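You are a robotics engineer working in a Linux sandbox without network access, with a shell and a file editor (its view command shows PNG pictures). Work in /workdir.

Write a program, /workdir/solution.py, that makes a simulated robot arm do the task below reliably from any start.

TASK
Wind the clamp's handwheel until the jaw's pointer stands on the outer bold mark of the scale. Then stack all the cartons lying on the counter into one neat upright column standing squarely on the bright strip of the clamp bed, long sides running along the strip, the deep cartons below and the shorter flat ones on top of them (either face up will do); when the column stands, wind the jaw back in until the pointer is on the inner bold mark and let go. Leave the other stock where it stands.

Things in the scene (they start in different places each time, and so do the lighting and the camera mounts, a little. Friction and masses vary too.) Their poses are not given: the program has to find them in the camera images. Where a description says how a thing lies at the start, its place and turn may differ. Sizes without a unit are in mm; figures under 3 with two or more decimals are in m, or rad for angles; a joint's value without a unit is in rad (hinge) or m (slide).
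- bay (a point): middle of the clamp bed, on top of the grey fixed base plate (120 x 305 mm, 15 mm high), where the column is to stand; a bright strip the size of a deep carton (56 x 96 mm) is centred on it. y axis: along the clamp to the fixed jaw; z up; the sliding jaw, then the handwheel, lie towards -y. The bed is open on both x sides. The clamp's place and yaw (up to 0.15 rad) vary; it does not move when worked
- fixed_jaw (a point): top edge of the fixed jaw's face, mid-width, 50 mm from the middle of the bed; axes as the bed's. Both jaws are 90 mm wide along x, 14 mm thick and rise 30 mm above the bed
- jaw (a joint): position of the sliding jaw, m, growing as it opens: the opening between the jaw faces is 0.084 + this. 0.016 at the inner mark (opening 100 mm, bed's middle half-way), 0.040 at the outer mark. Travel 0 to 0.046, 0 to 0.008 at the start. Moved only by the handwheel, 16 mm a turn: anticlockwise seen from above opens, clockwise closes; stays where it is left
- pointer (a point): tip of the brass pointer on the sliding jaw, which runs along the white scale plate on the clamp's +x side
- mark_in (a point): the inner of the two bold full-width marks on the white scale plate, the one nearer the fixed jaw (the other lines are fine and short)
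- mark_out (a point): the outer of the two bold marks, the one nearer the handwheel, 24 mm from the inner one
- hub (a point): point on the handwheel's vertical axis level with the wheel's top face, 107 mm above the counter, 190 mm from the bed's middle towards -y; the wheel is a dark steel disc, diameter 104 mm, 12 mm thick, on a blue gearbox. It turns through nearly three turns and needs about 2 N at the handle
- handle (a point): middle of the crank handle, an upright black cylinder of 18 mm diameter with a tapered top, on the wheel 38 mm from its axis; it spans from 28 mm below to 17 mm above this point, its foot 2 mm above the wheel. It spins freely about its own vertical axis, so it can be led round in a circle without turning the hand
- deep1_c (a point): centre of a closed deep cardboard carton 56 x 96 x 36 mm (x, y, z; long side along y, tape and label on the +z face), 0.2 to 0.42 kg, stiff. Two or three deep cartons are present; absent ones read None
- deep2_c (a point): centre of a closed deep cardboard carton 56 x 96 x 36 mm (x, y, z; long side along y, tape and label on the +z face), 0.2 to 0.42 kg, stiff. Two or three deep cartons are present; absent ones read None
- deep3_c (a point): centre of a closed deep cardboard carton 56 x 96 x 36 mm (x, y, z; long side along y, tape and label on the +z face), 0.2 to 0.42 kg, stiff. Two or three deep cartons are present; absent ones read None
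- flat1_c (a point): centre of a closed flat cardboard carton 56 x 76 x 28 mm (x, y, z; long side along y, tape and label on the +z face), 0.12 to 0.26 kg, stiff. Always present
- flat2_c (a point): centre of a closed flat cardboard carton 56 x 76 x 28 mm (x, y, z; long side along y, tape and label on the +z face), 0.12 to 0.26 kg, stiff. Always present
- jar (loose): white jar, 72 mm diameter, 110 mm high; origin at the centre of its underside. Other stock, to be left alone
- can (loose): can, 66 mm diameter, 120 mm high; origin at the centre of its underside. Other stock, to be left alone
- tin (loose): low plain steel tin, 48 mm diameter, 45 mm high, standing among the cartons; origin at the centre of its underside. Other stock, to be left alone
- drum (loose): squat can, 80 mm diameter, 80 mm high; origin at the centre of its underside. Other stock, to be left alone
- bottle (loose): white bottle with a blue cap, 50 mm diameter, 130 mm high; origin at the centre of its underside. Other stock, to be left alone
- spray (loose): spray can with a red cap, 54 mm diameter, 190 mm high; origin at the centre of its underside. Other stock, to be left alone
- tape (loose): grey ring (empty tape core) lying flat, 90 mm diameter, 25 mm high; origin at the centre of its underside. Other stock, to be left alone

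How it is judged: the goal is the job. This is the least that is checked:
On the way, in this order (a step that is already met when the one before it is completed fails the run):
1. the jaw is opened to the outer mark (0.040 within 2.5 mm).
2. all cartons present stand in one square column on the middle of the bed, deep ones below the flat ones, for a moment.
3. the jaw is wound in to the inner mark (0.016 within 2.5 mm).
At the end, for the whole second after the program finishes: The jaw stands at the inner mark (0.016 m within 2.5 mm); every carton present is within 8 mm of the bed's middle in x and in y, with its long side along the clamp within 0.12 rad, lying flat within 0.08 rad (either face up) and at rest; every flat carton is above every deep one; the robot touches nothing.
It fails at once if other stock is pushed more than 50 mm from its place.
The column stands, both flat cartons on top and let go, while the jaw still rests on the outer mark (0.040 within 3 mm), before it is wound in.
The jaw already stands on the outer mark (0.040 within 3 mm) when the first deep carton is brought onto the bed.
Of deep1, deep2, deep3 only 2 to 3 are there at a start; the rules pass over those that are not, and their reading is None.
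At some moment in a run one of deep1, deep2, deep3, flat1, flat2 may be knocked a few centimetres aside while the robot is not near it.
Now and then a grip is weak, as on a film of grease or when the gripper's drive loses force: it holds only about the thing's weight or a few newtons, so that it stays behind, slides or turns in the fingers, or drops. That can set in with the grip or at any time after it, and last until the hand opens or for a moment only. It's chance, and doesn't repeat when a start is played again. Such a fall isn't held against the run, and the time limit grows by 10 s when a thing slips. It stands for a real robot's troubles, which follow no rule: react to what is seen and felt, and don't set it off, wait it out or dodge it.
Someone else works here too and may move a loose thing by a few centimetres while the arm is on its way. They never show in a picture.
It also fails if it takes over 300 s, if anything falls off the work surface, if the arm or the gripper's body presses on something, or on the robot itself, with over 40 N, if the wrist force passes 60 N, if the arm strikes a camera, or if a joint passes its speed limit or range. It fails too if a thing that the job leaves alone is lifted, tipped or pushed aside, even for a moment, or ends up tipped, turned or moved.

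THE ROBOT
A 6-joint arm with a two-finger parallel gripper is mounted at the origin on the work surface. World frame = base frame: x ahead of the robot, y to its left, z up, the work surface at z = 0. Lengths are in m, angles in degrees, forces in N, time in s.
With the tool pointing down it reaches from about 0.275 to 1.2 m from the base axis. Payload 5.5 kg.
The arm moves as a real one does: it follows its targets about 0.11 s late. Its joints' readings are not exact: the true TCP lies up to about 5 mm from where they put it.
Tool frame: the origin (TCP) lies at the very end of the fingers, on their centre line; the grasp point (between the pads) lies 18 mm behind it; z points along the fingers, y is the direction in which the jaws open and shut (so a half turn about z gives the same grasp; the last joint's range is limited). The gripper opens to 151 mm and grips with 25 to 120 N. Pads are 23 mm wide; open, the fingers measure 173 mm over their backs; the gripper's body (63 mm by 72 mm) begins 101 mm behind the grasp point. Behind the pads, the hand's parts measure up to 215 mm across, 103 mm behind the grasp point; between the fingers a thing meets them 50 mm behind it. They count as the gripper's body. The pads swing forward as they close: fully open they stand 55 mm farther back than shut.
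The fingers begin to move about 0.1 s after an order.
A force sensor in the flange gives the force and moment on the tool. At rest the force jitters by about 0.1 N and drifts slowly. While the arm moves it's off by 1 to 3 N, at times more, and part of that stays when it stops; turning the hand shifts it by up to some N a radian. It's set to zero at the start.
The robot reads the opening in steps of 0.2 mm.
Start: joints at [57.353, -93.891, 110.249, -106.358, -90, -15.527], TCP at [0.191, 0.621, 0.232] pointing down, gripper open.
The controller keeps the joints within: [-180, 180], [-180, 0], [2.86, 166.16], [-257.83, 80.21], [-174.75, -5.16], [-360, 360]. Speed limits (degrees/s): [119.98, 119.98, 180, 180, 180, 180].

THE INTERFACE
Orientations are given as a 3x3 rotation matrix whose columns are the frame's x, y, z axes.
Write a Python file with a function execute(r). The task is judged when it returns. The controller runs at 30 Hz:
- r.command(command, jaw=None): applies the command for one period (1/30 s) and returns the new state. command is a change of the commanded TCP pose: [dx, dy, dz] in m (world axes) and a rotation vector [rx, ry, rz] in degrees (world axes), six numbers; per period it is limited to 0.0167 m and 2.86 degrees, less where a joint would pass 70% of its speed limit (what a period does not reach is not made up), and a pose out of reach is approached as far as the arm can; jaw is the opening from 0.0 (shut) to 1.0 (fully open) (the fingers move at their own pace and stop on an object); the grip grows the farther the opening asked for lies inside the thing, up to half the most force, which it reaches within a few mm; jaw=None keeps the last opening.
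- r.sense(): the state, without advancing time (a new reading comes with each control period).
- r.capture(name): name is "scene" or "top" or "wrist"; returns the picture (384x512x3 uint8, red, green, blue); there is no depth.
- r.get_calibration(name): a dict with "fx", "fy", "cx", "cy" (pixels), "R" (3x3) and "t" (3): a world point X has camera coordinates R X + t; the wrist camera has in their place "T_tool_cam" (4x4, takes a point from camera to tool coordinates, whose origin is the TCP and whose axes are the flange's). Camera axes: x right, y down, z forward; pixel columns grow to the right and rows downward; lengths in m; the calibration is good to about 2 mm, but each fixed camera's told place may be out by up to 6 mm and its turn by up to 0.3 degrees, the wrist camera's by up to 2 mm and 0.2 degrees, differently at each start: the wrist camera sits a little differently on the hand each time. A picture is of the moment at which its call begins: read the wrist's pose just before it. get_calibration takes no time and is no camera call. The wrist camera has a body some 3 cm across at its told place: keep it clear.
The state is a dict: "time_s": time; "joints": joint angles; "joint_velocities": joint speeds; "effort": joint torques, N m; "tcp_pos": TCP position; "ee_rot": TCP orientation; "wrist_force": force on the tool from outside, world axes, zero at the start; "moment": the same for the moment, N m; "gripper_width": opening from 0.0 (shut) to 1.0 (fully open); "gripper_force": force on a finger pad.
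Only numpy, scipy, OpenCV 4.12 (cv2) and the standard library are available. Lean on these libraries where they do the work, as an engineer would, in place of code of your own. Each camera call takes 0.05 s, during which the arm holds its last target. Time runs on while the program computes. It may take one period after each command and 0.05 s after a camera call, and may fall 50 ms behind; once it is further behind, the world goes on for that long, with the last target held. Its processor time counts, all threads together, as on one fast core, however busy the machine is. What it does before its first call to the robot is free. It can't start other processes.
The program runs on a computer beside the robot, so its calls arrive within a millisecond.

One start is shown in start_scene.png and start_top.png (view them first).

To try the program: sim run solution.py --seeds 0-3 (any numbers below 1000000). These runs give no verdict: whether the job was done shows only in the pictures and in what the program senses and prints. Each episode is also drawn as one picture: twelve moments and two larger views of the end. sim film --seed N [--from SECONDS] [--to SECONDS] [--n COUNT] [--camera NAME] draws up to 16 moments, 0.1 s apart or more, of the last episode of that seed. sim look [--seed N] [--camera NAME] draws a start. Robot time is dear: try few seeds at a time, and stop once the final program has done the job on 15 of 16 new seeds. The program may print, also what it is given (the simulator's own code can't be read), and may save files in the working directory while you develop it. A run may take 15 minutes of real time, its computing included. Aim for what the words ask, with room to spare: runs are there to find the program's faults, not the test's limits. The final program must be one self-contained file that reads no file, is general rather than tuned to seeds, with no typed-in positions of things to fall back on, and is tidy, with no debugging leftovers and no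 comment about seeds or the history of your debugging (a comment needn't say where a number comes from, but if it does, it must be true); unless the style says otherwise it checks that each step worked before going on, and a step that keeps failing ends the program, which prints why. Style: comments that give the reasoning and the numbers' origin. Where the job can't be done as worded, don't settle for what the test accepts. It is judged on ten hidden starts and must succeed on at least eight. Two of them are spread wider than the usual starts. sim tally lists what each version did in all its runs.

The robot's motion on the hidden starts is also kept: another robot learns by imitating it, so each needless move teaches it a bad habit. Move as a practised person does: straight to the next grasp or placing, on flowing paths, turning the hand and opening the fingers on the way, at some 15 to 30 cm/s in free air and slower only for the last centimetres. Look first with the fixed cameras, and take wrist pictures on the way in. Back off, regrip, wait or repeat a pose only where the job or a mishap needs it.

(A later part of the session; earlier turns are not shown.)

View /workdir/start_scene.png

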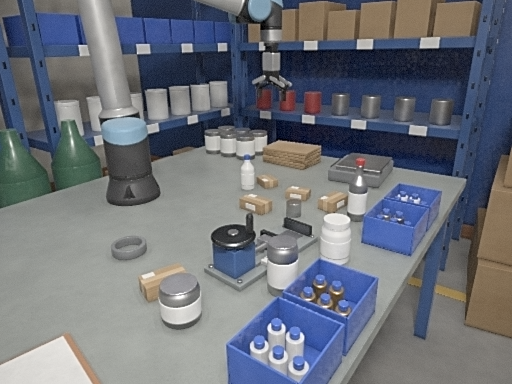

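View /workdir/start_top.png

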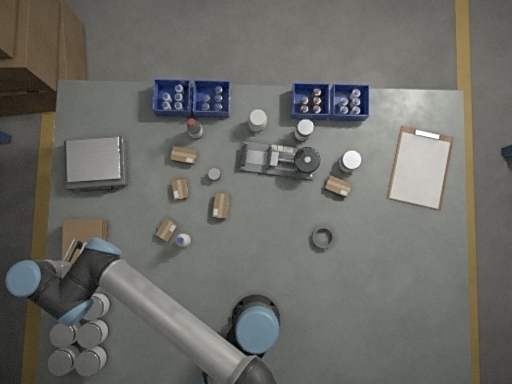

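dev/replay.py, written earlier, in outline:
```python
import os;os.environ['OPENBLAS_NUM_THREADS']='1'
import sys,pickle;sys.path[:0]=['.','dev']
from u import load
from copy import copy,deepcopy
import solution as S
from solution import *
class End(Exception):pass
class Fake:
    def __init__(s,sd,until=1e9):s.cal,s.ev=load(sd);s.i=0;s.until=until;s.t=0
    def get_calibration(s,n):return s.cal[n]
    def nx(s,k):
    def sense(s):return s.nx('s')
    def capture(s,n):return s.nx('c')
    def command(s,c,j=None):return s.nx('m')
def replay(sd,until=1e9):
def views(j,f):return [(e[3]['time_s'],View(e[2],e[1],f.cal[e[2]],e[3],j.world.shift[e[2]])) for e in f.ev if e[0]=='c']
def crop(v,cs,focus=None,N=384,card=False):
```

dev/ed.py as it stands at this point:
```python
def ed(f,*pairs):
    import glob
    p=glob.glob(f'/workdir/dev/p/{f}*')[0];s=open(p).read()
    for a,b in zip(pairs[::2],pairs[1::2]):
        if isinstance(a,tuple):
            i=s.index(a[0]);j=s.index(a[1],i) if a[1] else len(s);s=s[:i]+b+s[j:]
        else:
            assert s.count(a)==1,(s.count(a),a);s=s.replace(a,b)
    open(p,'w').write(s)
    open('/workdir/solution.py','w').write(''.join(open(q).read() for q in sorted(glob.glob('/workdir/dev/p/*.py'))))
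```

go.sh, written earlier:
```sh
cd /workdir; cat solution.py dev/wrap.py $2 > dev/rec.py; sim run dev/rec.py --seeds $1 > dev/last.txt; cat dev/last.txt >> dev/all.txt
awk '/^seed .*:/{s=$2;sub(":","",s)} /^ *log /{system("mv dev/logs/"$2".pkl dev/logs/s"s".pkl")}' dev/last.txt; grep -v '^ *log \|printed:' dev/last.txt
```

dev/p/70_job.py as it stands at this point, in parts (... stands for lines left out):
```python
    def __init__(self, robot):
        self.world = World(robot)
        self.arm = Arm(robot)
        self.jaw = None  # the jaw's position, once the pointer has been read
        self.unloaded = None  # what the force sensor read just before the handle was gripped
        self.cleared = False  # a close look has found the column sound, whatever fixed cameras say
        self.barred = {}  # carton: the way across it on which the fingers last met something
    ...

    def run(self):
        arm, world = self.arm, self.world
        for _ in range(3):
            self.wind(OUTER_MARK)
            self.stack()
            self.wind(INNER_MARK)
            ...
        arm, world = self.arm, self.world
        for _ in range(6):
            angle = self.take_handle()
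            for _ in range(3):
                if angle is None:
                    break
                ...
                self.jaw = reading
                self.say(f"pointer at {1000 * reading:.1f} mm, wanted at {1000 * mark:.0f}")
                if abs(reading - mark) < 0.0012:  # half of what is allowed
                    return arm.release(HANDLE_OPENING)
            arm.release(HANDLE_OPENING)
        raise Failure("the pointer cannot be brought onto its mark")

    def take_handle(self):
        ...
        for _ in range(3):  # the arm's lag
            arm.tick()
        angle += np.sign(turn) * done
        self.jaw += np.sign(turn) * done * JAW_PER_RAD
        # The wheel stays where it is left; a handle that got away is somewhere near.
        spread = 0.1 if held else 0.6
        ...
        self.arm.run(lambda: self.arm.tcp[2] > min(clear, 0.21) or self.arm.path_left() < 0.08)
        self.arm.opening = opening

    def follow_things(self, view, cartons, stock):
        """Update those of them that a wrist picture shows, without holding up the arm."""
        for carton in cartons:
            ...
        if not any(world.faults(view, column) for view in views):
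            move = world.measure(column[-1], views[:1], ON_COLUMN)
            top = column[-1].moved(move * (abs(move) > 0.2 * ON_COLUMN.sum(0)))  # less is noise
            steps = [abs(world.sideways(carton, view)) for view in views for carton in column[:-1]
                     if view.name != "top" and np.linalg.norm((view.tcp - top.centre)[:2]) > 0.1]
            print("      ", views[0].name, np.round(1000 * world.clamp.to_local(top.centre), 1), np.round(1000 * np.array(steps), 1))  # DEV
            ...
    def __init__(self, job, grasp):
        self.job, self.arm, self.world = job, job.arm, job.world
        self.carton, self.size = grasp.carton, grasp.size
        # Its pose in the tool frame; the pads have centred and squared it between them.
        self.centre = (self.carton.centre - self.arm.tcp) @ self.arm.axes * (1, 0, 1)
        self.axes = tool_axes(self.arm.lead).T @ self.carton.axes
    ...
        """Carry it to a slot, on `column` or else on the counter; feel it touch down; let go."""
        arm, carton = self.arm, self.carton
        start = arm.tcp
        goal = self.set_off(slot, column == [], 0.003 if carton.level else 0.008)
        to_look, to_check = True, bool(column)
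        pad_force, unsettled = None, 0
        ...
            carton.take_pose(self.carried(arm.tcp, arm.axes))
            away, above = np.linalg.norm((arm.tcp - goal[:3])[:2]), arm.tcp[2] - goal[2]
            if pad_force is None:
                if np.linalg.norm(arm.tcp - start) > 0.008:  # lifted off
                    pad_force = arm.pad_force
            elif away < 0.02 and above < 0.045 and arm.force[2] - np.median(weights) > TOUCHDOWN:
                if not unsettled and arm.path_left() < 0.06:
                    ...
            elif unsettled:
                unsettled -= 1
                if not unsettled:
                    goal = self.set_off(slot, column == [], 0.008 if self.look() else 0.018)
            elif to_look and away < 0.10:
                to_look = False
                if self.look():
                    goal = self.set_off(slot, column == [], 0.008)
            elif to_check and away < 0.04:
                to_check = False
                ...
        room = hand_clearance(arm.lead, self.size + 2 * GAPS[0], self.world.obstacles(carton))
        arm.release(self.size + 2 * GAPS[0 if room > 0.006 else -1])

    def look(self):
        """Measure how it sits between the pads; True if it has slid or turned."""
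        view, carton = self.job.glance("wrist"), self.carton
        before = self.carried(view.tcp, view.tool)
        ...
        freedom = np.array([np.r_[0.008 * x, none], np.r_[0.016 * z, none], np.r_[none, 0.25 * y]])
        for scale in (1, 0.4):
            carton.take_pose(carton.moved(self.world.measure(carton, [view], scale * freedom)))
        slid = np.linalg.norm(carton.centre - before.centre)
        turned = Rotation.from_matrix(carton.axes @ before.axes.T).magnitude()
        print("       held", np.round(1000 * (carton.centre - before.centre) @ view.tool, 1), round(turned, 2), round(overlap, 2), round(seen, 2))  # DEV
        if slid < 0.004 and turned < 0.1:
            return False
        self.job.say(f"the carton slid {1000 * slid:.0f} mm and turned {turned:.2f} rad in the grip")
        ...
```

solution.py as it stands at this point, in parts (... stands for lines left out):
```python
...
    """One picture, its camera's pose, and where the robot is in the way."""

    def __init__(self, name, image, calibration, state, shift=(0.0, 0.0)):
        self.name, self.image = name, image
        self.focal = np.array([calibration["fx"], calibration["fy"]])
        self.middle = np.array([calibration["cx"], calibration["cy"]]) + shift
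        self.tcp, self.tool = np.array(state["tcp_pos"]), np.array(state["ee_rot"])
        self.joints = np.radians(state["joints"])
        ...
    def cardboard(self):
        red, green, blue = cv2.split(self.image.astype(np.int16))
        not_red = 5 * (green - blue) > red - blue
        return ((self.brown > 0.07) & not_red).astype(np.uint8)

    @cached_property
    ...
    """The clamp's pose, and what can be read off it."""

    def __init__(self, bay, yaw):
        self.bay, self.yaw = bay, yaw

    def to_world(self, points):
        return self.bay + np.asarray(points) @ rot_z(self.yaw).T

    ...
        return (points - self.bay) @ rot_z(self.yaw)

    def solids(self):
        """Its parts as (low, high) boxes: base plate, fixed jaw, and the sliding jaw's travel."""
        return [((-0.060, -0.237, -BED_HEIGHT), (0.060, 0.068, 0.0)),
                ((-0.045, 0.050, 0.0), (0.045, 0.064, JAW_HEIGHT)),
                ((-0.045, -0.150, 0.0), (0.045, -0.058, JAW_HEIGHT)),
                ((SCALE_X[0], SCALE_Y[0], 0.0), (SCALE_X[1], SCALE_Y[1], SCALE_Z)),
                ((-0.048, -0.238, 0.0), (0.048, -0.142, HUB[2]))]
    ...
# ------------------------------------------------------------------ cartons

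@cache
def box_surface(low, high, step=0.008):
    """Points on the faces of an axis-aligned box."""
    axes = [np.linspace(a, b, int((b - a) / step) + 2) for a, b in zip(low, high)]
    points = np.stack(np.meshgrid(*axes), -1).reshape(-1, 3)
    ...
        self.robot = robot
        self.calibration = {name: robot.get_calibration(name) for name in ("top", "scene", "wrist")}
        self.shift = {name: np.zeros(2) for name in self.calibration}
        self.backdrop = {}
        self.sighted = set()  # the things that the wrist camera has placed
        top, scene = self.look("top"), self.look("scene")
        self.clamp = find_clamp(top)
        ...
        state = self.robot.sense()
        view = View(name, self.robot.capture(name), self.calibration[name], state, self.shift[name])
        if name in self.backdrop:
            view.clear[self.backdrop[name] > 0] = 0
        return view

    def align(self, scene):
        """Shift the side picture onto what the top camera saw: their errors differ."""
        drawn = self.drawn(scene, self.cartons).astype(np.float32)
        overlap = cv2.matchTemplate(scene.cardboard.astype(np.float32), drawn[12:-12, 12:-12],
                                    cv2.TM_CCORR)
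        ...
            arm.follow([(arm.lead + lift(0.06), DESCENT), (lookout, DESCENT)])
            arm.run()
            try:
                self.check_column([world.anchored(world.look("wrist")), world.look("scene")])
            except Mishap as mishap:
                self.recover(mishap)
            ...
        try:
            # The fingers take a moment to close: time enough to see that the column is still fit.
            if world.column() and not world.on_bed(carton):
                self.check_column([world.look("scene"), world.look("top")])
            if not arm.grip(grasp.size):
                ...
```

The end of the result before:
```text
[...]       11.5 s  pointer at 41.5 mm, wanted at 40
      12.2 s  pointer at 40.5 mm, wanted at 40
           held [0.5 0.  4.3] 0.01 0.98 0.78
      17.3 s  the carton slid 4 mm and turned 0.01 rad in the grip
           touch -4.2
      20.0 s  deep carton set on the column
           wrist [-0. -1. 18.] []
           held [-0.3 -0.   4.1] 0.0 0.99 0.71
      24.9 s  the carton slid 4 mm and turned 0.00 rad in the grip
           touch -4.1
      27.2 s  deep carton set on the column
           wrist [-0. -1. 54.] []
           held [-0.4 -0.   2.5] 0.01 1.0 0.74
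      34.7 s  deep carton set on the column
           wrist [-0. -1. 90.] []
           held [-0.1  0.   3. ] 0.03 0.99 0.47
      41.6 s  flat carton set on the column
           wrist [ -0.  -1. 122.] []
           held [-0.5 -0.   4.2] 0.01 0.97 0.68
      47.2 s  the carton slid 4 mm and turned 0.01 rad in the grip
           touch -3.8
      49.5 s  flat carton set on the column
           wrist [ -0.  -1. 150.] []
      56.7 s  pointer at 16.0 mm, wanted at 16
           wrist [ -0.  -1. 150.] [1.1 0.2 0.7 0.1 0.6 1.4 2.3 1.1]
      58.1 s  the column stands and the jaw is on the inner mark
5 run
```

```bash
cd /workdir; grep -B2 'not as it' dev/last.txt | cut -c1-110; grep 'scene \[' dev/last.txt | cut -c1-70 | paste - - | column -t -s$'\t'; cat > dev/t8.py <<'E'
import sys,io,contextlib;sys.path.insert(0,'dev')
from replay import *
orj=Clamp.read_jaw;oc=Job.crank;L=[];o=[];of=World.faults
def rj(s,v):r=orj(s,v);L.append('r%.1f'%(1e3*(r or 0)));return r
def cr(s,a,t):L.append('[a%.1f'%(a*JAW_PER_RAD*1e3));x=oc(s,a,t);L.append('%.1f]'%(x*JAW_PER_RAD*1e3));return x
def fa(s,v,cs):
    F=of(s,v,cs)
    if F and sys._getframe(2).f_code.co_name=='check_column':o.extend([crop(v,F,cs,card=True),crop(v,cs)]);L.append(v.name+'%.0f'%s.robot.t)
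    return F
Clamp.read_jaw=rj;Job.crank=cr;World.faults=fa
for sd in sys.argv[1:]:
    with contextlib.redirect_stdout(io.StringIO()):replay(sd)
    print(sd,*L);L.clear()
if o:sheet(o,4)
E
python3 dev/t8.py 7 8 9 10 11
```

View /workdir/dev/m.png

```text
      31.1 s  deep carton set on the column
           wrist [ 0. -1. 90.] []
      34.4 s  the column is not as it should be; looking again
--
           wrist [  0.  -1. 122.] []
           scene [  0.  -1. 122.] [4.3 2.4 1.8]
      54.7 s  the column is not as it should be; looking again
--
           anchor [-1.3  0.6 -0. ] 0.99
           wrist [  0.  -1. 150.] [0.2 0.5 0.7 0.1 4.2 1.3 0.1 1. ]
      75.4 s  the column is not as it should be; looking again
--
      18.8 s  deep carton set on the column
           wrist [-2.5 -1.3 18. ] []
      23.2 s  the column is not as it should be; looking again
--
      71.5 s  pointer at 16.0 mm, wanted at 16
           anchor [-0.1  0.7 -0. ] 0.96
      72.9 s  the column is not as it should be; looking again
7 r5.8 r6.2 r6.5 [a6.3 39.9] r39.8 scene34 [a7.9 -15.8] r16.2
8 r4.0 r4.5 r4.8 [a4.8 40.2] r39.8 [a8.1 -15.7] r16.2
9 r5.0 r5.0 r5.8 [a5.7 40.4] r40.2 [a8.3 -15.9] r16.2
10 r2.5 r2.5 r3.0 [a3.6 40.8] r40.8 scene23 [a8.8 -15.9] r16.0 scene73
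11 r2.3 r0.3 r0.8 [a2.5 42.0] r41.5 [a42.0 40.5] r40.5 [a8.5 -16.0] r16.0
bash: column: command not found
```

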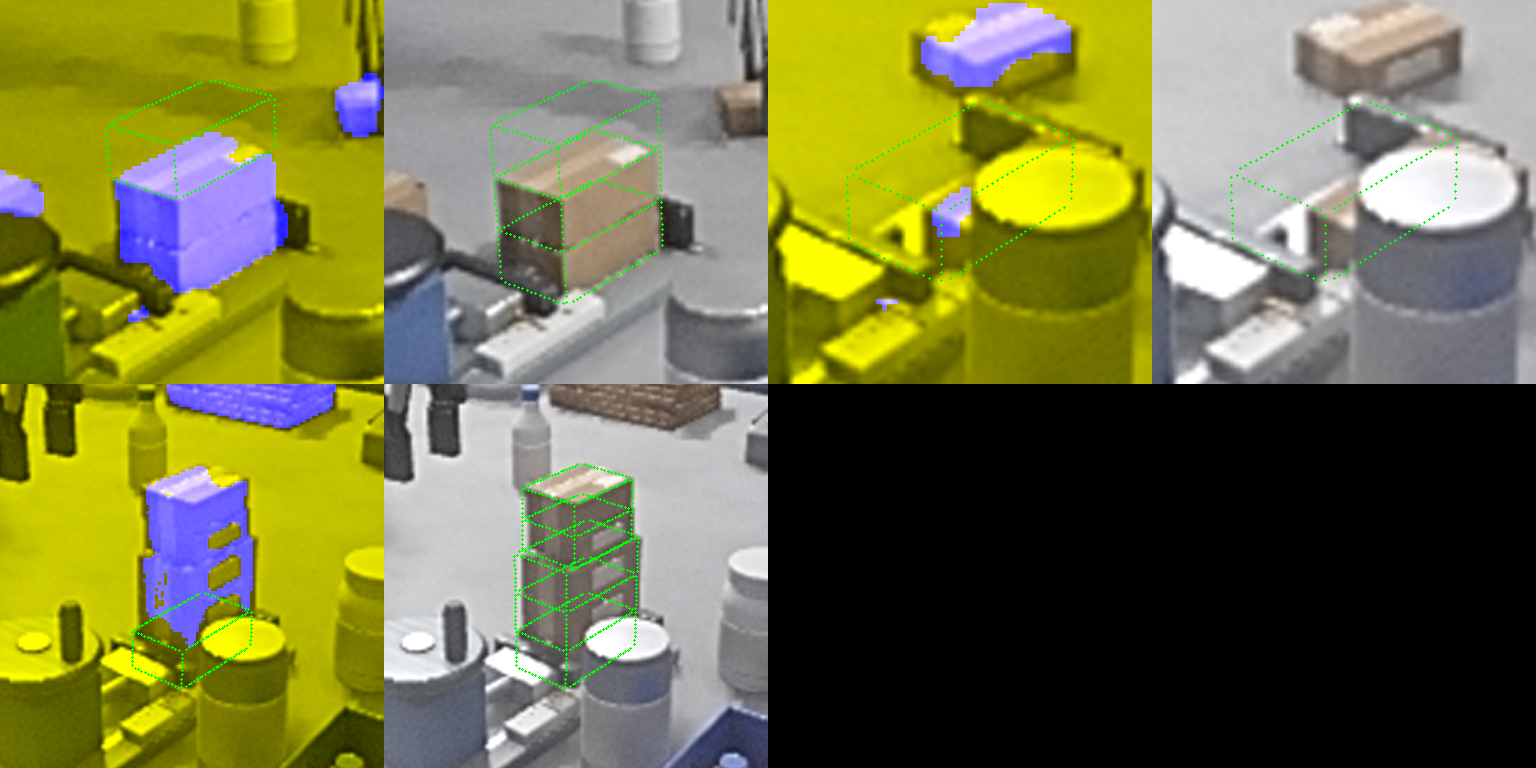

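```bash
cd /workdir/dev; python3 - <<'E'
from ed import ed
ed('20',"        self.name, self.image = name, image\n","        self.name, self.image = name, image\n        self.least_brown = 0.06  # half of what cardboard shows under glare\n","self.brown > 0.07","self.brown > self.least_brown")
ed('30',"        self.bay, self.yaw = bay, yaw\n","        self.bay, self.yaw = bay, yaw\n        self.jaw = None  # the jaw's position, once the pointer has been read\n",
"base plate, fixed jaw, and the sliding jaw's travel.","base plate, fixed jaw, slide, scale, gearbox.",
"(0.045, -0.058, JAW_HEIGHT)","(0.045, -0.034 - (self.jaw or 0.0), JAW_HEIGHT)",
"((-0.045, -0.150, 0.0)","((-0.045, -0.142, 0.0)")
ed('40',"@cache\ndef box_surface","@cache\ndef box_surface")
ed('60',"            view.clear[self.backdrop[name] > 0] = 0\n",'''            view.clear[self.backdrop[name] > 0] = 0
        if self.cartons:  # an outline lies where the colour is half of the cartons' own
            tints = view.brown[(self.drawn(view, self.cartons) * view.clear > 0) & (view.brown > 0.04)]
            if tints.size > 100:
                view.least_brown = np.clip(np.percentile(tints, 65) / 2, 0.04, 0.08)
''',"        self.backdrop = {}\n","        self.backdrop, self.cartons = {}, []\n")
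s=open('p/70_job.py').read().replace("        self.jaw = None  # the jaw's position, once the pointer has been read\n","").replace("self.jaw += ","clamp.jaw += ").replace("self.jaw","world.clamp.jaw");open('p/70_job.py','w').write(s)
ed('70',("            for _ in range(3):\n                if angle is None","            arm.release(HANDLE_OPENING)\n        raise"),'''            for _ in range(4):
                reading = world.clamp.read_jaw(world.look("wrist"))
                if reading is None:
                    self.say("the pointer cannot be read; going by the turns made")
                else:
                    world.clamp.jaw = reading
                    if abs(reading - mark) < 0.0012:  # half of what is allowed
                        self.say(f"pointer at {1000 * reading:.1f} mm, mark at {1000 * mark:.0f}")
                        return arm.release(HANDLE_OPENING)
                if angle is None:
                    break
                angle = self.crank(angle, (mark - world.clamp.jaw) / JAW_PER_RAD)
''',("            steps = [abs(","            print("),'''            # The jaws hide the lowest one's ends from the scene camera.
            steps = [abs(world.sideways(carton, view)) for view in views
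                     if view.name != "top" and np.linalg.norm((view.tcp - top.centre)[:2]) > 0.1
                     for carton in column[view.name == "scene":-1]]
''',
"0.008 if self.look() else 0.018","0.008 if self.look(0.004) else 0.016",
"                if self.look():\n","                if self.look(0.009 if self.sure else 0.004):\n",
"0.003 if carton.level else 0.008","0.003 if self.sure else 0.008",
"        # Its pose in the tool frame;","        self.sure = self.carton.level and grasp.pitch == 0  # then its height is known exactly\n        # Its pose in the tool frame;",
"                if np.linalg.norm(arm.tcp - start) > 0.008:  # lifted off\n","                if np.linalg.norm(arm.tcp - start) > 0.002:  # lifted off\n",
("    def look(self):","        view, carton"),'''    def look(self, least):
        """Measure how it sits between the pads; True if it has turned, or slid by `least`.

        Seen from above, its height is good to only 5 mm or so.
        """
''',("        slid = np.linalg.norm(carton.centre - before","        turned ="),'''        if self.sure:  # it cannot have risen, so it lies that much further along the line of sight
            ray = carton.centre - view.origin
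            carton.centre = carton.centre + ray * max((before.centre - carton.centre) @ z, 0) / (ray @ z)
        slid = np.linalg.norm(carton.centre - before.centre)
''',"slid < 0.004 and turned < 0.1:","slid < least and turned < 0.15:")
E
cat > hk1.py <<'E'

# development only: stand cartons on end / on their side, to exercise the recovery
_ng=Job.next_grasp;_pl=Job.place;_todo=[0,None,None,1]
def _next(self):
    g=_ng(self);self._trick=_todo.pop(0) if _todo else None
    if self._trick is not None:
        for c in [c for c in self.world.cartons if not self.world.on_bed(c) and c.level][::-1 if self._trick==0 else 1]:
            for p in(.785,-.785):
                h=Grasp(c,self._trick,0,p,.012)
                if hand_clearance(h.pose(0),h.opening,self.world.obstacles(c))>.012:return h
        self._trick=None
    return g
def _place(self,g):
    if self._trick is None:return _pl(self,g)
    L=Load(self,g);c=g.carton;ax=c.axes[:,g.across];z=self.arm.axes[:,2]
    R=min((Rotation.from_rotvec(s*np.pi/2*ax).as_matrix() for s in(1,-1)),key=lambda R:(R@z)[2])
    spot=self.world.free_spot(c);old=c.axes
    L.set_down(Carton(c.kind,spot+c.size[1-g.across]/2*UP,R@c.axes))
    self.arm.follow([(self.arm.lead+lift(.12),DESCENT),(self.arm.lead*(1,1,1,0,0,1)+lift(.13),DESCENT)]);self.arm.run()
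    c.axes=old;c.centre=spot+(.02,.01,.15)
    raise Mishap('TEST stood up %d'%g.across,c.centre,c)
Job.next_grasp=_next;Job.place=_place
E
sh go.sh 13,14 dev/hk1.py | grep -v 'anchor\|touch 0\.\|scene \[\|wrist .*\[\]'
```

```text
seed 13: stopped at 46.95 s: the arm or the gripper's body pressed on something with over 40 N (gripper body/arm wrist3 on spray_c3) (46.95 s, 0.78 s of it while the program computed)
  peaks (forces smoothed over 0.04 s; joint_speed as a share of its limit): {'wrist_N': 44.82, 'joint_speed': 0.57}; upsets: ['deep1 was moved 32 mm at 2.4 s']
      11.2 s  pointer at 39.8 mm, mark at 40
           held [-0.9 -0.   3.7] 0.01 0.99 0.77
           held [3.3 0.  6.2] 0.04 0.9 0.79
      19.2 s  the carton slid 7 mm and turned 0.04 rad in the grip
           held [ 1.6 -0.   1.2] 0.01 0.96 0.83
      24.2 s  TEST stood up 0; looking again
           flat [-257.3  343.5   -1. ] [ 0. -0.  1.] -0.555
           flat [-112.7 -396.1   -1. ] [0. 0. 1.] 0.82
           deep [-164.8    2.1    3. ] [-0.  0.  1.] 0.818
           deep [-321.6   93.7   33. ] [ 0.  1. -0.] -0.643
           deep [-169.5  113.2    3. ] [ 0. -0.  1.] -1.208
           held [-0.3 -0.   4.5] 0.01 0.99 0.56
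      33.5 s  deep carton set on the column
           held [-0.1 -0.   2.4] 0.01 0.98 0.78
      39.0 s  deep carton set on the column
           held [-1.6 -0.   3.8] 0.02 0.97 0.88
      45.4 s  the carton slid 4 mm and turned 0.02 rad in the grip
seed 14: stopped at 300.01 s: out of time (300.01 s, 0.18 s of it while the program computed)
  peaks (forces smoothed over 0.04 s; joint_speed as a share of its limit): {'wrist_N': 52.44, 'joint_speed': 0.69}; upsets: ['flat1 knocked at 52.5 s']
      10.9 s  pointer at 39.5 mm, mark at 40
           held [ 0.1 -0.   4.5] 0.01 0.98 0.77
      14.7 s  the carton slid 5 mm and turned 0.01 rad in the grip
           held [ 0.4 -0.  -3.4] 0.01 0.98 0.8
           held [ 1.4 -0.  -3.7] 0.01 0.98 0.79
           held [ 1.2 -0.  -3.5] 0.01 0.99 0.79
           held [ 1.4  0.  -3.7] 0.01 0.98 0.79
           held [ 1.  -0.  -2.9] 0.01 0.99 0.79
           held [ 1.3  0.  -3.5] 0.01 0.98 0.79
           held [ 1.  -0.  -3.1] 0.01 0.99 0.79
           held [ 1.1 -0.  -3.4] 0.01 0.99 0.79
           held [ 1.1  0.  -3.1] 0.0 0.99 0.79
           held [ 1.   0.  -3.2] 0.01 0.99 0.79
           held [ 1.  -0.  -3.3] 0.01 0.99 0.79
           held [ 1.1 -0.  -3.4] 0.01 0.98 0.79
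           held [ 0.9 -0.  -3.2] 0.01 0.98 0.79
           held [ 0.8 -0.  -3. ] 0.01 0.99 0.79
           held [ 0.8  0.  -2.9] 0.01 0.98 0.79
           held [ 0.9 -0.  -2.9] 0.01 0.98 0.79
           held [ 0.7  0.  -2.8] 0.01 0.98 0.79
           held [ 1.2  0.  -3.3] 0.0 0.99 0.79
           held [ 0.7  0.  -2.7] 0.01 0.99 0.79
           held [ 1.2 -0.  -3.5] 0.0 0.99 0.79
           held [ 1.1  0.  -3.3] 0.0 0.99 0.79
           held [ 1.2 -0.  -3.4] 0.0 0.98 0.79
           held [ 1.2 -0.  -3.4] 0.0 0.98 0.79
           held [ 1.2  0.  -3.4] 0.0 0.99 0.79
           held [ 1.2  0.  -3.3] 0.0 0.99 0.79
           held [ 1.2 -0.  -3.4] 0.0 0.98 0.79
           held [ 1.1 -0.  -3.3] 0.0 0.98 0.79
           held [ 1.2 -0.  -3.3] 0.0 0.99 0.79
           held [ 1.2  0.  -3.4] 0.0 0.98 0.79
           held [ 1.2 -0.  -3.3] 0.0 0.98 0.79
           held [ 1.   0.  -3.1] 0.0 0.98 0.79
           held [ 1.1 -0.  -3.3] 0.0 0.98 0.79
           held [ 1.2  0.  -3.4] 0.0 0.98 0.79
           held [ 0.9 -0.  -3. ] 0.0 0.98 0.79
           held [ 1.1 -0.  -3.1] 0.0 0.99 0.79
           held [ 0.9 -0.  -3. ] 0.0 0.98 0.79
           held [ 1.   0.  -3.1] 0.0 0.98 0.79
           held [ 1.1  0.  -3.2] 0.0 0.98 0.79
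           held [ 1.   0.  -3.1] 0.0 0.98 0.79
           held [ 1.   0.  -3.1] 0.01 0.98 0.79
           held [ 1.   0.  -3.2] 0.0 0.99 0.79
           held [ 1.  -0.  -3.1] 0.01 0.99 0.79
           held [ 1.1  0.  -3.3] 0.0 0.98 0.79
           held [ 1.  -0.  -3.2] 0.0 0.98 0.79
           held [ 0.8 -0.  -3. ] 0.01 0.98 0.79
           held [ 0.9 -0.  -3. ] 0.0 0.98 0.79
           held [ 0.8  0.  -3. ] 0.01 0.98 0.79
           held [ 0.9  0.  -3. ] 0.0 0.98 0.79
           held [ 1.  0. -3.] 0.0 0.98 0.79
           held [ 1.  0. -3.] 0.0 0.98 0.79
           held [ 1.   0.  -3.2] 0.01 0.98 0.79
           held [ 0.8 -0.  -2.8] 0.0 0.99 0.79
           held [ 0.8 -0.  -2.9] 0.01 0.98 0.79
           held [ 0.9 -0.  -3.1] 0.0 0.98 0.79
           held [ 1.   0.  -3.1] 0.0 0.98 0.79
           held [ 0.9 -0.  -3.1] 0.0 0.99 0.79
           held [ 0.8  0.  -2.9] 0.0 0.99 0.79
           held [ 0.9  0.  -3. ] 0.0 0.98 0.79
           held [ 0.9 -0.  -3. ] 0.0 0.99 0.79
           held [ 1.   0.  -3.1] 0.0 0.98 0.79
           held [ 1.  -0.  -3.1] 0.0 0.98 0.79
           held [ 0.8  0.  -2.9] 0.0 0.99 0.79
           held [ 0.9 -0.  -2.9] 0.0 0.98 0.79
           held [ 1.1 -0.  -3.1] 0.0 0.98 0.79
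           held [ 1.1  0.  -3.1] 0.0 0.98 0.79
           held [ 0.8 -0.  -2.8] 0.0 0.98 0.79
           held [ 0.9 -0.  -3. ] 0.0 0.98 0.79
           held [ 0.9  0.  -2.9] 0.0 0.99 0.79
           held [ 0.9 -0.  -3. ] 0.0 0.98 0.79
           held [ 0.8 -0.  -2.9] 0.0 0.98 0.79
           held [ 1.   0.  -3.1] 0.0 0.98 0.79
           held [ 0.9 -0.  -2.9] 0.0 0.98 0.79
           held [ 0.9  0.  -2.9] 0.0 0.98 0.79
           held [ 0.8  0.  -2.9] 0.0 0.99 0.79
           held [ 0.9  0.  -2.9] 0.0 0.99 0.79
           held [ 1. -0. -3.] 0.0 0.98 0.79
           held [ 0.9  0.  -3. ] 0.0 0.98 0.79
           held [ 0.9 -0.  -3. ] 0.0 0.98 0.79
           held [ 1.  0. -3.] 0.0 0.99 0.79
           held [ 0.9 -0.  -3. ] 0.0 0.98 0.79
           held [ 0.9  0.  -3. ] 0.0 0.98 0.79
           held [ 0.8  0.  -2.8] 0.0 0.98 0.79
           held [ 0.9  0.  -3. ] 0.0 0.98 0.79
           held [ 0.8 -0.  -2.9] 0.0 0.98 0.79
           held [ 1.  0. -3.] 0.0 0.98 0.79
           held [ 1. -0. -3.] 0.0 0.98 0.79
           held [ 0.9 -0.  -2.9] 0.0 0.98 0.79
           held [ 1.  -0.  -3.1] 0.0 0.98 0.79
           held [ 0.8  0.  -2.9] 0.0 0.98 0.79
           held [ 0.9 -0.  -3. ] 0.0 0.98 0.79
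           held [ 1.   0.  -3.1] 0.0 0.99 0.79
           held [ 1.   0.  -3.1] 0.0 0.98 0.79
           held [ 0.9 -0.  -2.9] 0.0 0.98 0.79
           held [ 0.9 -0.  -3. ] 0.0 0.99 0.79
           held [ 1. -0. -3.] 0.0 0.99 0.79
           held [ 0.9  0.  -2.9] 0.0 0.99 0.79
           held [ 1.  -0.  -3.1] 0.0 0.98 0.79
           held [ 0.9 -0.  -2.9] 0.0 0.98 0.79
           held [ 1.  -0.  -3.1] 0.0 0.99 0.79
           held [ 1.   0.  -3.1] 0.0 0.98 0.79
           held [ 0.9 -0.  -3. ] 0.0 0.98 0.79
           held [ 1.1 -0.  -3. ] 0.0 0.99 0.79
           held [ 0.9  0.  -3. ] 0.0 0.99 0.79
           held [ 0.9 -0.  -3. ] 0.0 0.98 0.79
           held [ 0.9 -0.  -3. ] 0.0 0.98 0.79
           held [ 1.  -0.  -3.1] 0.0 0.98 0.79
           held [ 1. -0. -3.] 0.0 0.98 0.79
           held [ 1.  0. -3.] 0.0 0.98 0.79
           held [ 0.9 -0.  -2.9] 0.0 0.98 0.79
           held [ 0.9  0.  -3. ] 0.0 0.99 0.79
           held [ 0.9  0.  -3. ] 0.0 0.98 0.79
           held [ 0.9 -0.  -3. ] 0.0 0.98 0.79
           held [ 1.   0.  -3.1] 0.0 0.98 0.79
           held [ 1.1  0.  -3.2] 0.0 0.98 0.79
           held [ 1. -0. -3.] 0.0 0.99 0.79
           held [ 0.9 -0.  -2.9] 0.0 0.98 0.79
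           held [ 0.9 -0.  -3. ] 0.0 0.98 0.79
           held [ 1.  0. -3.] 0.0 0.98 0.79
           held [ 1.   0.  -3.1] 0.0 0.98 0.79
           held [ 1.  0. -3.] 0.0 0.98 0.79
           held [ 1. -0. -3.] 0.0 0.98 0.79
           held [ 1.1  0.  -3.3] 0.0 0.98 0.79
           held [ 1.  0. -3.] 0.0 0.98 0.79
           held [ 1. -0. -3.] 0.0 0.98 0.79
           held [ 1.   0.  -3.1] 0.0 0.98 0.79
           held [ 0.9 -0.  -3. ] 0.0 0.98 0.79
           held [ 1. -0. -3.] 0.0 0.98 0.79
           held [ 1. -0. -3.] 0.0 0.98 0.79
           held [ 1.  0. -3.] 0.0 0.98 0.79
           held [ 1. -0. -3.] 0.0 0.98 0.79
           held [ 1.1 -0.  -3.2] 0.0 0.99 0.79
           held [ 0.9  0.  -3. ] 0.0 0.98 0.79
           held [ 0.9  0.  -3. ] 0.0 0.98 0.79
           held [ 0.9  0.  -3. ] 0.0 0.98 0.79
           held [ 0.9  0.  -2.9] 0.0 0.98 0.79
           held [ 1. -0. -3.] 0.0 0.98 0.79
           held [ 1.   0.  -3.1] 0.0 0.98 0.79
           held [ 1. -0. -3.] 0.0 0.98 0.79
           held [ 0.9  0.  -2.9] 0.0 0.98 0.79
           held [ 1.1  0.  -3.2] 0.0 0.98 0.79
           held [ 1.  0. -3.] 0.0 0.98 0.79
           held [ 0.9  0.  -3. ] 0.0 0.98 0.79
           held [ 0.8 -0.  -2.9] 0.0 0.98 0.79
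           held [ 1.  -0.  -3.1] 0.0 0.98 0.79
           held [ 0.9 -0.  -2.9] 0.0 0.98 0.79
           held [ 1.1  0.  -3. ] 0.0 0.98 0.79
           held [ 1.  0. -3.] 0.0 0.98 0.79
           held [ 0.9  0.  -3. ] 0.0 0.99 0.79
           held [ 1. -0. -3.] 0.0 0.98 0.79
           held [ 1.  -0.  -3.1] 0.0 0.98 0.79
           held [ 0.9 -0.  -3. ] 0.0 0.98 0.79
           held [ 1. -0. -3.] 0.0 0.98 0.79
           held [ 1. -0. -3.] 0.0 0.98 0.79
           held [ 1.1 -0.  -3.2] 0.0 0.98 0.79
           held [ 1.1 -0.  -3.1] 0.0 0.98 0.79
           held [ 1.  0. -3.] 0.0 0.98 0.79
           held [ 1.  0. -3.] 0.0 0.98 0.79
           held [ 1.   0.  -3.1] 0.0 0.98 0.79
           held [ 0.9  0.  -3. ] 0.0 0.98 0.79
           held [ 1.  0. -3.] 0.0 0.98 0.79
           held [ 1. -0. -3.] 0.0 0.98 0.79
           held [ 1.1  0.  -3.1] 0.0 0.98 0.79
           held [ 1.  -0.  -3.1] 0.0 0.98 0.79
           held [ 0.9 -0.  -2.9] 0.0 0.99 0.79
           held [ 1.  -0.  -3.1] 0.0 0.98 0.79
           held [ 0.9 -0.  -2.9] 0.0 0.98 0.79
           held [ 1.   0.  -3.1] 0.0 0.98 0.79
           held [ 1.1 -0.  -3.1] 0.0 0.98 0.79
           held [ 0.9 -0.  -2.9] 0.0 0.98 0.79
           held [ 1.   0.  -3.1] 0.0 0.98 0.79
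           held [ 1.1  0.  -3.1] 0.0 0.98 0.79
           held [ 1.  0. -3.] 0.0 0.99 0.79
           held [ 0.9  0.  -3. ] 0.0 0.98 0.79
           held [ 0.9  0.  -2.9] 0.0 0.98 0.79
           held [ 0.9 -0.  -3. ] 0.0 0.98 0.79
           held [ 0.9  0.  -3. ] 0.0 0.98 0.79
           held [ 1.  0. -3.] 0.0 0.98 0.79
           held [ 1.1  0.  -3.2] 0.0 0.98 0.79
           held [ 1.1 -0.  -3.1] 0.0 0.98 0.79
           held [ 1.1  0.  -3.2] 0.0 0.98 0.79
           held [ 1.  0. -3.] 0.0 0.98 0.79
           held [ 1. -0. -3.] 0.0 0.98 0.79
           held [ 1.   0.  -3.1] 0.0 0.98 0.79
           held [ 1.   0.  -3.1] 0.0 0.98 0.79
           held [ 1.1 -0.  -3.2] 0.0 0.98 0.79
           held [ 1.1  0.  -3.1] 0.0 0.98 0.79
           held [ 1.   0.  -3.1] 0.0 0.98 0.79
           held [ 1.  0. -3.] 0.0 0.98 0.79
           held [ 1.1  0.  -3.1] 0.0 0.98 0.79
           held [ 1.  0. -3.] 0.0 0.98 0.79
           held [ 1.1 -0.  -3.1] 0.0 0.99 0.79
           held [ 0.9  0.  -3. ] 0.0 0.98 0.79
           held [ 1.  0. -3.] 0.0 0.98 0.79
           held [ 0.9  0.  -3. ] 0.0 0.98 0.79
           held [ 1.  0. -3.] 0.0 0.98 0.79
           held [ 0.9 -0.  -2.9] 0.0 0.98 0.79
           held [ 0.9 -0.  -3. ] 0.0 0.98 0.79
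           held [ 0.8  0.  -3. ] 0.0 0.99 0.79
           held [ 1.   0.  -3.1] 0.0 0.98 0.79
           held [ 1. -0. -3.] 0.0 0.98 0.79
           held [ 1.  0. -3.] 0.0 0.98 0.79
           held [ 1.   0.  -3.1] 0.0 0.98 0.79
           held [ 1.1  0.  -3.1] 0.0 0.98 0.79
           held [ 0.9  0.  -3. ] 0.0 0.98 0.79
           held [ 1.  -0.  -3.1] 0.0 0.98 0.79
           held [ 0.9 -0.  -3. ] 0.0 0.98 0.79
           held [ 1.1 -0.  -3.1] 0.0 0.98 0.79
           held [ 1. -0. -3.] 0.0 0.98 0.79
           held [ 0.9  0.  -3. ] 0.0 0.99 0.79
           held [ 0.9 -0.  -2.9] 0.0 0.98 0.79
           held [ 1.  0. -3.] 0.0 0.98 0.79
           held [ 0.9  0.  -3. ] 0.0 0.98 0.79
           held [ 1.1 -0.  -3.2] 0.0 0.98 0.79
           held [ 0.9  0.  -3. ] 0.0 0.98 0.79
           held [ 0.9  0.  -3. ] 0.0 0.98 0.79
           held [ 1.  0. -3.] 0.0 0.98 0.79
           held [ 0.9  0.  -3. ] 0.0 0.98 0.79
           held [ 0.9 -0.  -3. ] 0.0 0.98 0.79
           held [ 1. -0. -3.] 0.0 0.98 0.79
           held [ 1.   0.  -3.1] 0.0 0.98 0.79
           held [ 0.9  0.  -3. ] 0.0 0.98 0.79
           held [ 1. -0. -3.] 0.0 0.98 0.79
           held [ 0.9 -0.  -3. ] 0.0 0.98 0.79
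           held [ 1.  0. -3.] 0.0 0.98 0.79
           held [ 1.  0. -3.] 0.0 0.99 0.79
           held [ 1. -0. -3.] 0.0 0.98 0.79
           held [ 0.8 -0.  -2.9] 0.0 0.98 0.79
           held [ 1. -0. -3.] 0.0 0.98 0.79
           held [ 0.9 -0.  -3. ] 0.0 0.98 0.79
           held [ 1.  0. -3.] 0.0 0.98 0.79
           held [ 1.  -0.  -3.1] 0.0 0.99 0.79
           held [ 0.9 -0.  -3. ] 0.0 0.98 0.79
           held [ 0.9  0.  -2.9] 0.0 0.98 0.79
           held [ 1.  -0.  -3.1] 0.0 0.98 0.79
           held [ 0.9  0.  -3. ] 0.0 0.98 0.79
           held [ 1. -0. -3.] 0.0 0.98 0.79
           held [ 0.9 -0.  -3.1] 0.0 0.98 0.79
           held [ 1.  0. -3.] 0.0 0.98 0.79
           held [ 0.9  0.  -3. ] 0.0 0.98 0.79
           held [ 1.   0.  -3.1] 0.0 0.98 0.79
           held [ 1. -0. -3.] 0.0 0.98 0.79
           held [ 1.1  0.  -3.1] 0.0 0.98 0.79
           held [ 0.9  0.  -2.9] 0.0 0.98 0.79
           held [ 0.9  0.  -3. ] 0.0 0.98 0.79
           held [ 0.9 -0.  -2.9] 0.0 0.98 0.79
           held [ 1.  0. -3.] 0.0 0.98 0.79
           held [ 1.  0. -3.] 0.0 0.98 0.79
           held [ 1.  0. -3.] 0.0 0.98 0.79
           held [ 1.  -0.  -3.1] 0.0 0.98 0.79
           held [ 0.9 -0.  -3. ] 0.0 0.98 0.79
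           held [ 1. -0. -3.] 0.0 0.98 0.79
           held [ 0.9 -0.  -3. ] 0.0 0.98 0.79
           held [ 1.   0.  -3.1] 0.0 0.99 0.79
           held [ 1.  0. -3.] 0.0 0.98 0.79
           held [ 1. -0. -3.] 0.0 0.98 0.79
           held [ 0.9  0.  -3. ] 0.0 0.98 0.79
           held [ 1. -0. -3.] 0.0 0.98 0.79
           held [ 1.  0. -3.] 0.0 0.98 0.79
           held [ 0.9 -0.  -2.9] 0.0 0.98 0.79
           held [ 1. -0. -3.] 0.0 0.98 0.79
           held [ 1.   0.  -3.1] 0.0 0.98 0.79
           held [ 0.9  0.  -2.9] 0.0 0.98 0.79
           held [ 1.   0.  -3.1] 0.0 0.98 0.79
           held [ 0.9 -0.  -3.1] 0.0 0.98 0.79
           held [ 1.1 -0.  -3.2] 0.0 0.98 0.79
           held [ 1.  -0.  -3.1] 0.0 0.98 0.79
           held [ 1.  -0.  -3.1] 0.0 0.99 0.79
           held [ 1.  -0.  -3.1] 0.0 0.98 0.79
           held [ 1. -0. -3.] 0.0 0.98 0.79
           held [ 0.9 -0.  -3.1] 0.0 0.98 0.79
           held [ 1. -0. -3.] 0.0 0.98 0.79
           held [ 0.9  0.  -3.1] 0.0 0.98 0.79
           held [ 0.9 -0.  -2.9] 0.0 0.98 0.79
           held [ 1.  0. -3.] 0.0 0.98 0.79
           held [ 1.   0.  -3.1] 0.0 0.99 0.79
           held [ 1.  0. -3.] 0.0 0.99 0.79
           held [ 1.  -0.  -3.1] 0.0 0.98 0.79
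           held [ 1.1 -0.  -3.1] 0.0 0.99 0.79
           held [ 1.  0. -3.] 0.0 0.98 0.79
           held [ 1.   0.  -3.1] 0.0 0.99 0.79
           held [ 0.9 -0.  -3. ] 0.0 0.98 0.79
           held [ 1. -0. -3.] 0.0 0.98 0.79
           held [ 1.   0.  -3.1] 0.0 0.98 0.79
           held [ 0.9 -0.  -3. ] 0.0 0.98 0.79
           held [ 0.9 -0.  -3. ] 0.0 0.99 0.79
           held [ 0.9 -0.  -2.9] 0.0 0.98 0.79
           held [ 1.1  0.  -3.2] 0.0 0.99 0.79
           held [ 0.9  0.  -3. ] 0.0 0.99 0.79
           held [ 0.9 -0.  -2.9] 0.0 0.98 0.79
           held [ 1.  0. -3.] 0.0 0.98 0.79
           held [ 1.  -0.  -3.1] 0.0 0.98 0.79
           held [ 1. -0. -3.] 0.0 0.98 0.79
           held [ 0.9 -0.  -2.9] 0.0 0.99 0.79
           held [ 0.8 -0.  -2.9] 0.0 0.99 0.79
           held [ 1.  0. -3.] 0.0 0.98 0.79
           held [ 1.  -0.  -3.1] 0.0 0.98 0.79
           held [ 0.9  0.  -3. ] 0.0 0.98 0.79
           held [ 0.9 -0.  -3. ] 0.0 0.98 0.79
           held [ 0.9 -0.  -3. ] 0.0 0.99 0.79
           held [ 0.9 -0.  -3. ] 0.0 0.99 0.79
           held [ 1.  -0.  -3.1] 0.0 0.98 0.79
           held [ 1.1 -0.  -3.2] 0.0 0.98 0.79
           held [ 1.1 -0.  -3.2] 0.0 0.98 0.79
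           held [ 0.9  0.  -3. ] 0.0 0.98 0.79
           held [ 1.  -0.  -3.1] 0.0 0.98 0.79
           held [ 0.9  0.  -2.9] 0.0 0.98 0.79
           held [ 1.1  0.  -3.2] 0.0 0.98 0.79
           held [ 1.1  0.  -3.1] 0.0 0.98 0.79
           held [ 0.9  0.  -3.1] 0.0 0.98 0.79
           held [ 0.9 -0.  -3. ] 0.0 0.98 0.79
           held [ 1.  -0.  -3.1] 0.0 0.98 0.79
           held [ 1.  0. -3.] 0.0 0.98 0.79
           held [ 1.  0. -3.] 0.0 0.98 0.79
           held [ 1.   0.  -3.1] 0.0 0.98 0.79
           held [ 1.  -0.  -3.1] 0.0 0.99 0.79
           held [ 0.8 -0.  -2.9] 0.0 0.98 0.79
           held [ 1. -0. -3.] 0.0 0.99 0.79
           held [ 1.   0.  -3.1] 0.0 0.98 0.79
           held [ 1.  -0.  -3.1] 0.0 0.98 0.79
           held [ 1. -0. -3.] 0.0 0.98 0.79
           held [ 0.9  0.  -3. ] 0.0 0.98 0.79
           held [ 0.9  0.  -2.9] 0.0 0.98 0.79
           held [ 1.  0. -3.] 0.0 0.98 0.79
           held [ 0.9 -0.  -3. ] 0.0 0.98 0.79
           held [ 1.1 -0.  -3.1] 0.0 0.98 0.79
           held [ 1.  0. -3.] 0.0 0.98 0.79
           held [ 1. -0. -3.] 0.0 0.98 0.79
           held [ 0.9  0.  -2.9] 0.0 0.98 0.79
           held [ 0.9  0.  -3. ] 0.0 0.98 0.79
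           held [ 1.1 -0.  -3.1] 0.0 0.98 0.79
           held [ 1.  -0.  -3.1] 0.0 0.98 0.79
           held [ 1.1  0.  -3.1] 0.0 0.99 0.79
           held [ 0.9 -0.  -2.8] 0.0 0.99 0.79
           held [ 1.   0.  -3.1] 0.0 0.98 0.79
           held [ 0.9  0.  -3. ] 0.0 0.98 0.79
           held [ 0.9  0.  -3.1] 0.0 0.98 0.79
           held [ 1.   0.  -3.1] 0.0 0.99 0.79
           held [ 0.9  0.  -3. ] 0.0 0.98 0.79
           held [ 1.  0. -3.] 0.0 0.98 0.79
           held [ 1.  0. -3.] 0.0 0.98 0.79
           held [ 1.1  0.  -3.2] 0.0 0.98 0.79
           held [ 0.9 -0.  -2.9] 0.0 0.99 0.79
           held [ 1.  -0.  -3.1] 0.0 0.98 0.79
           held [ 1. -0. -3.] 0.0 0.99 0.79
           held [ 1.   0.  -3.1] 0.0 0.98 0.79
           held [ 0.9 -0.  -3. ] 0.0 0.98 0.79
           held [ 0.9 -0.  -2.9] 0.0 0.99 0.79
           held [ 0.9 -0.  -3. ] 0.0 0.98 0.79
           held [ 1.1 -0.  -3.1] 0.0 0.98 0.79
           held [ 1. -0. -3.] 0.0 0.98 0.79
           held [ 1.   0.  -3.2] 0.0 0.98 0.79
           held [ 0.8  0.  -2.9] 0.0 0.98 0.79
           held [ 1.  -0.  -3.1] 0.0 0.98 0.79
           held [ 1.  0. -3.] 0.0 0.98 0.79
           held [ 1. -0. -3.] 0.0 0.98 0.79
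           held [ 1.  0. -3.] 0.0 0.98 0.79
           held [ 1.  0. -3.] 0.0 0.98 0.79
           held [ 1.  -0.  -3.1] 0.0 0.98 0.79
           held [ 0.9 -0.  -3. ] 0.0 0.98 0.79
           held [ 0.9  0.  -2.9] 0.0 0.98 0.79
           held [ 0.9  0.  -3. ] 0.0 0.99 0.79
           held [ 1. -0. -3.] 0.0 0.98 0.79
seed 13 drawn, picture: /workdir/pics/film_25_13.png
seed 14 drawn, picture: /workdir/pics/film_25_14.png
2 run
```

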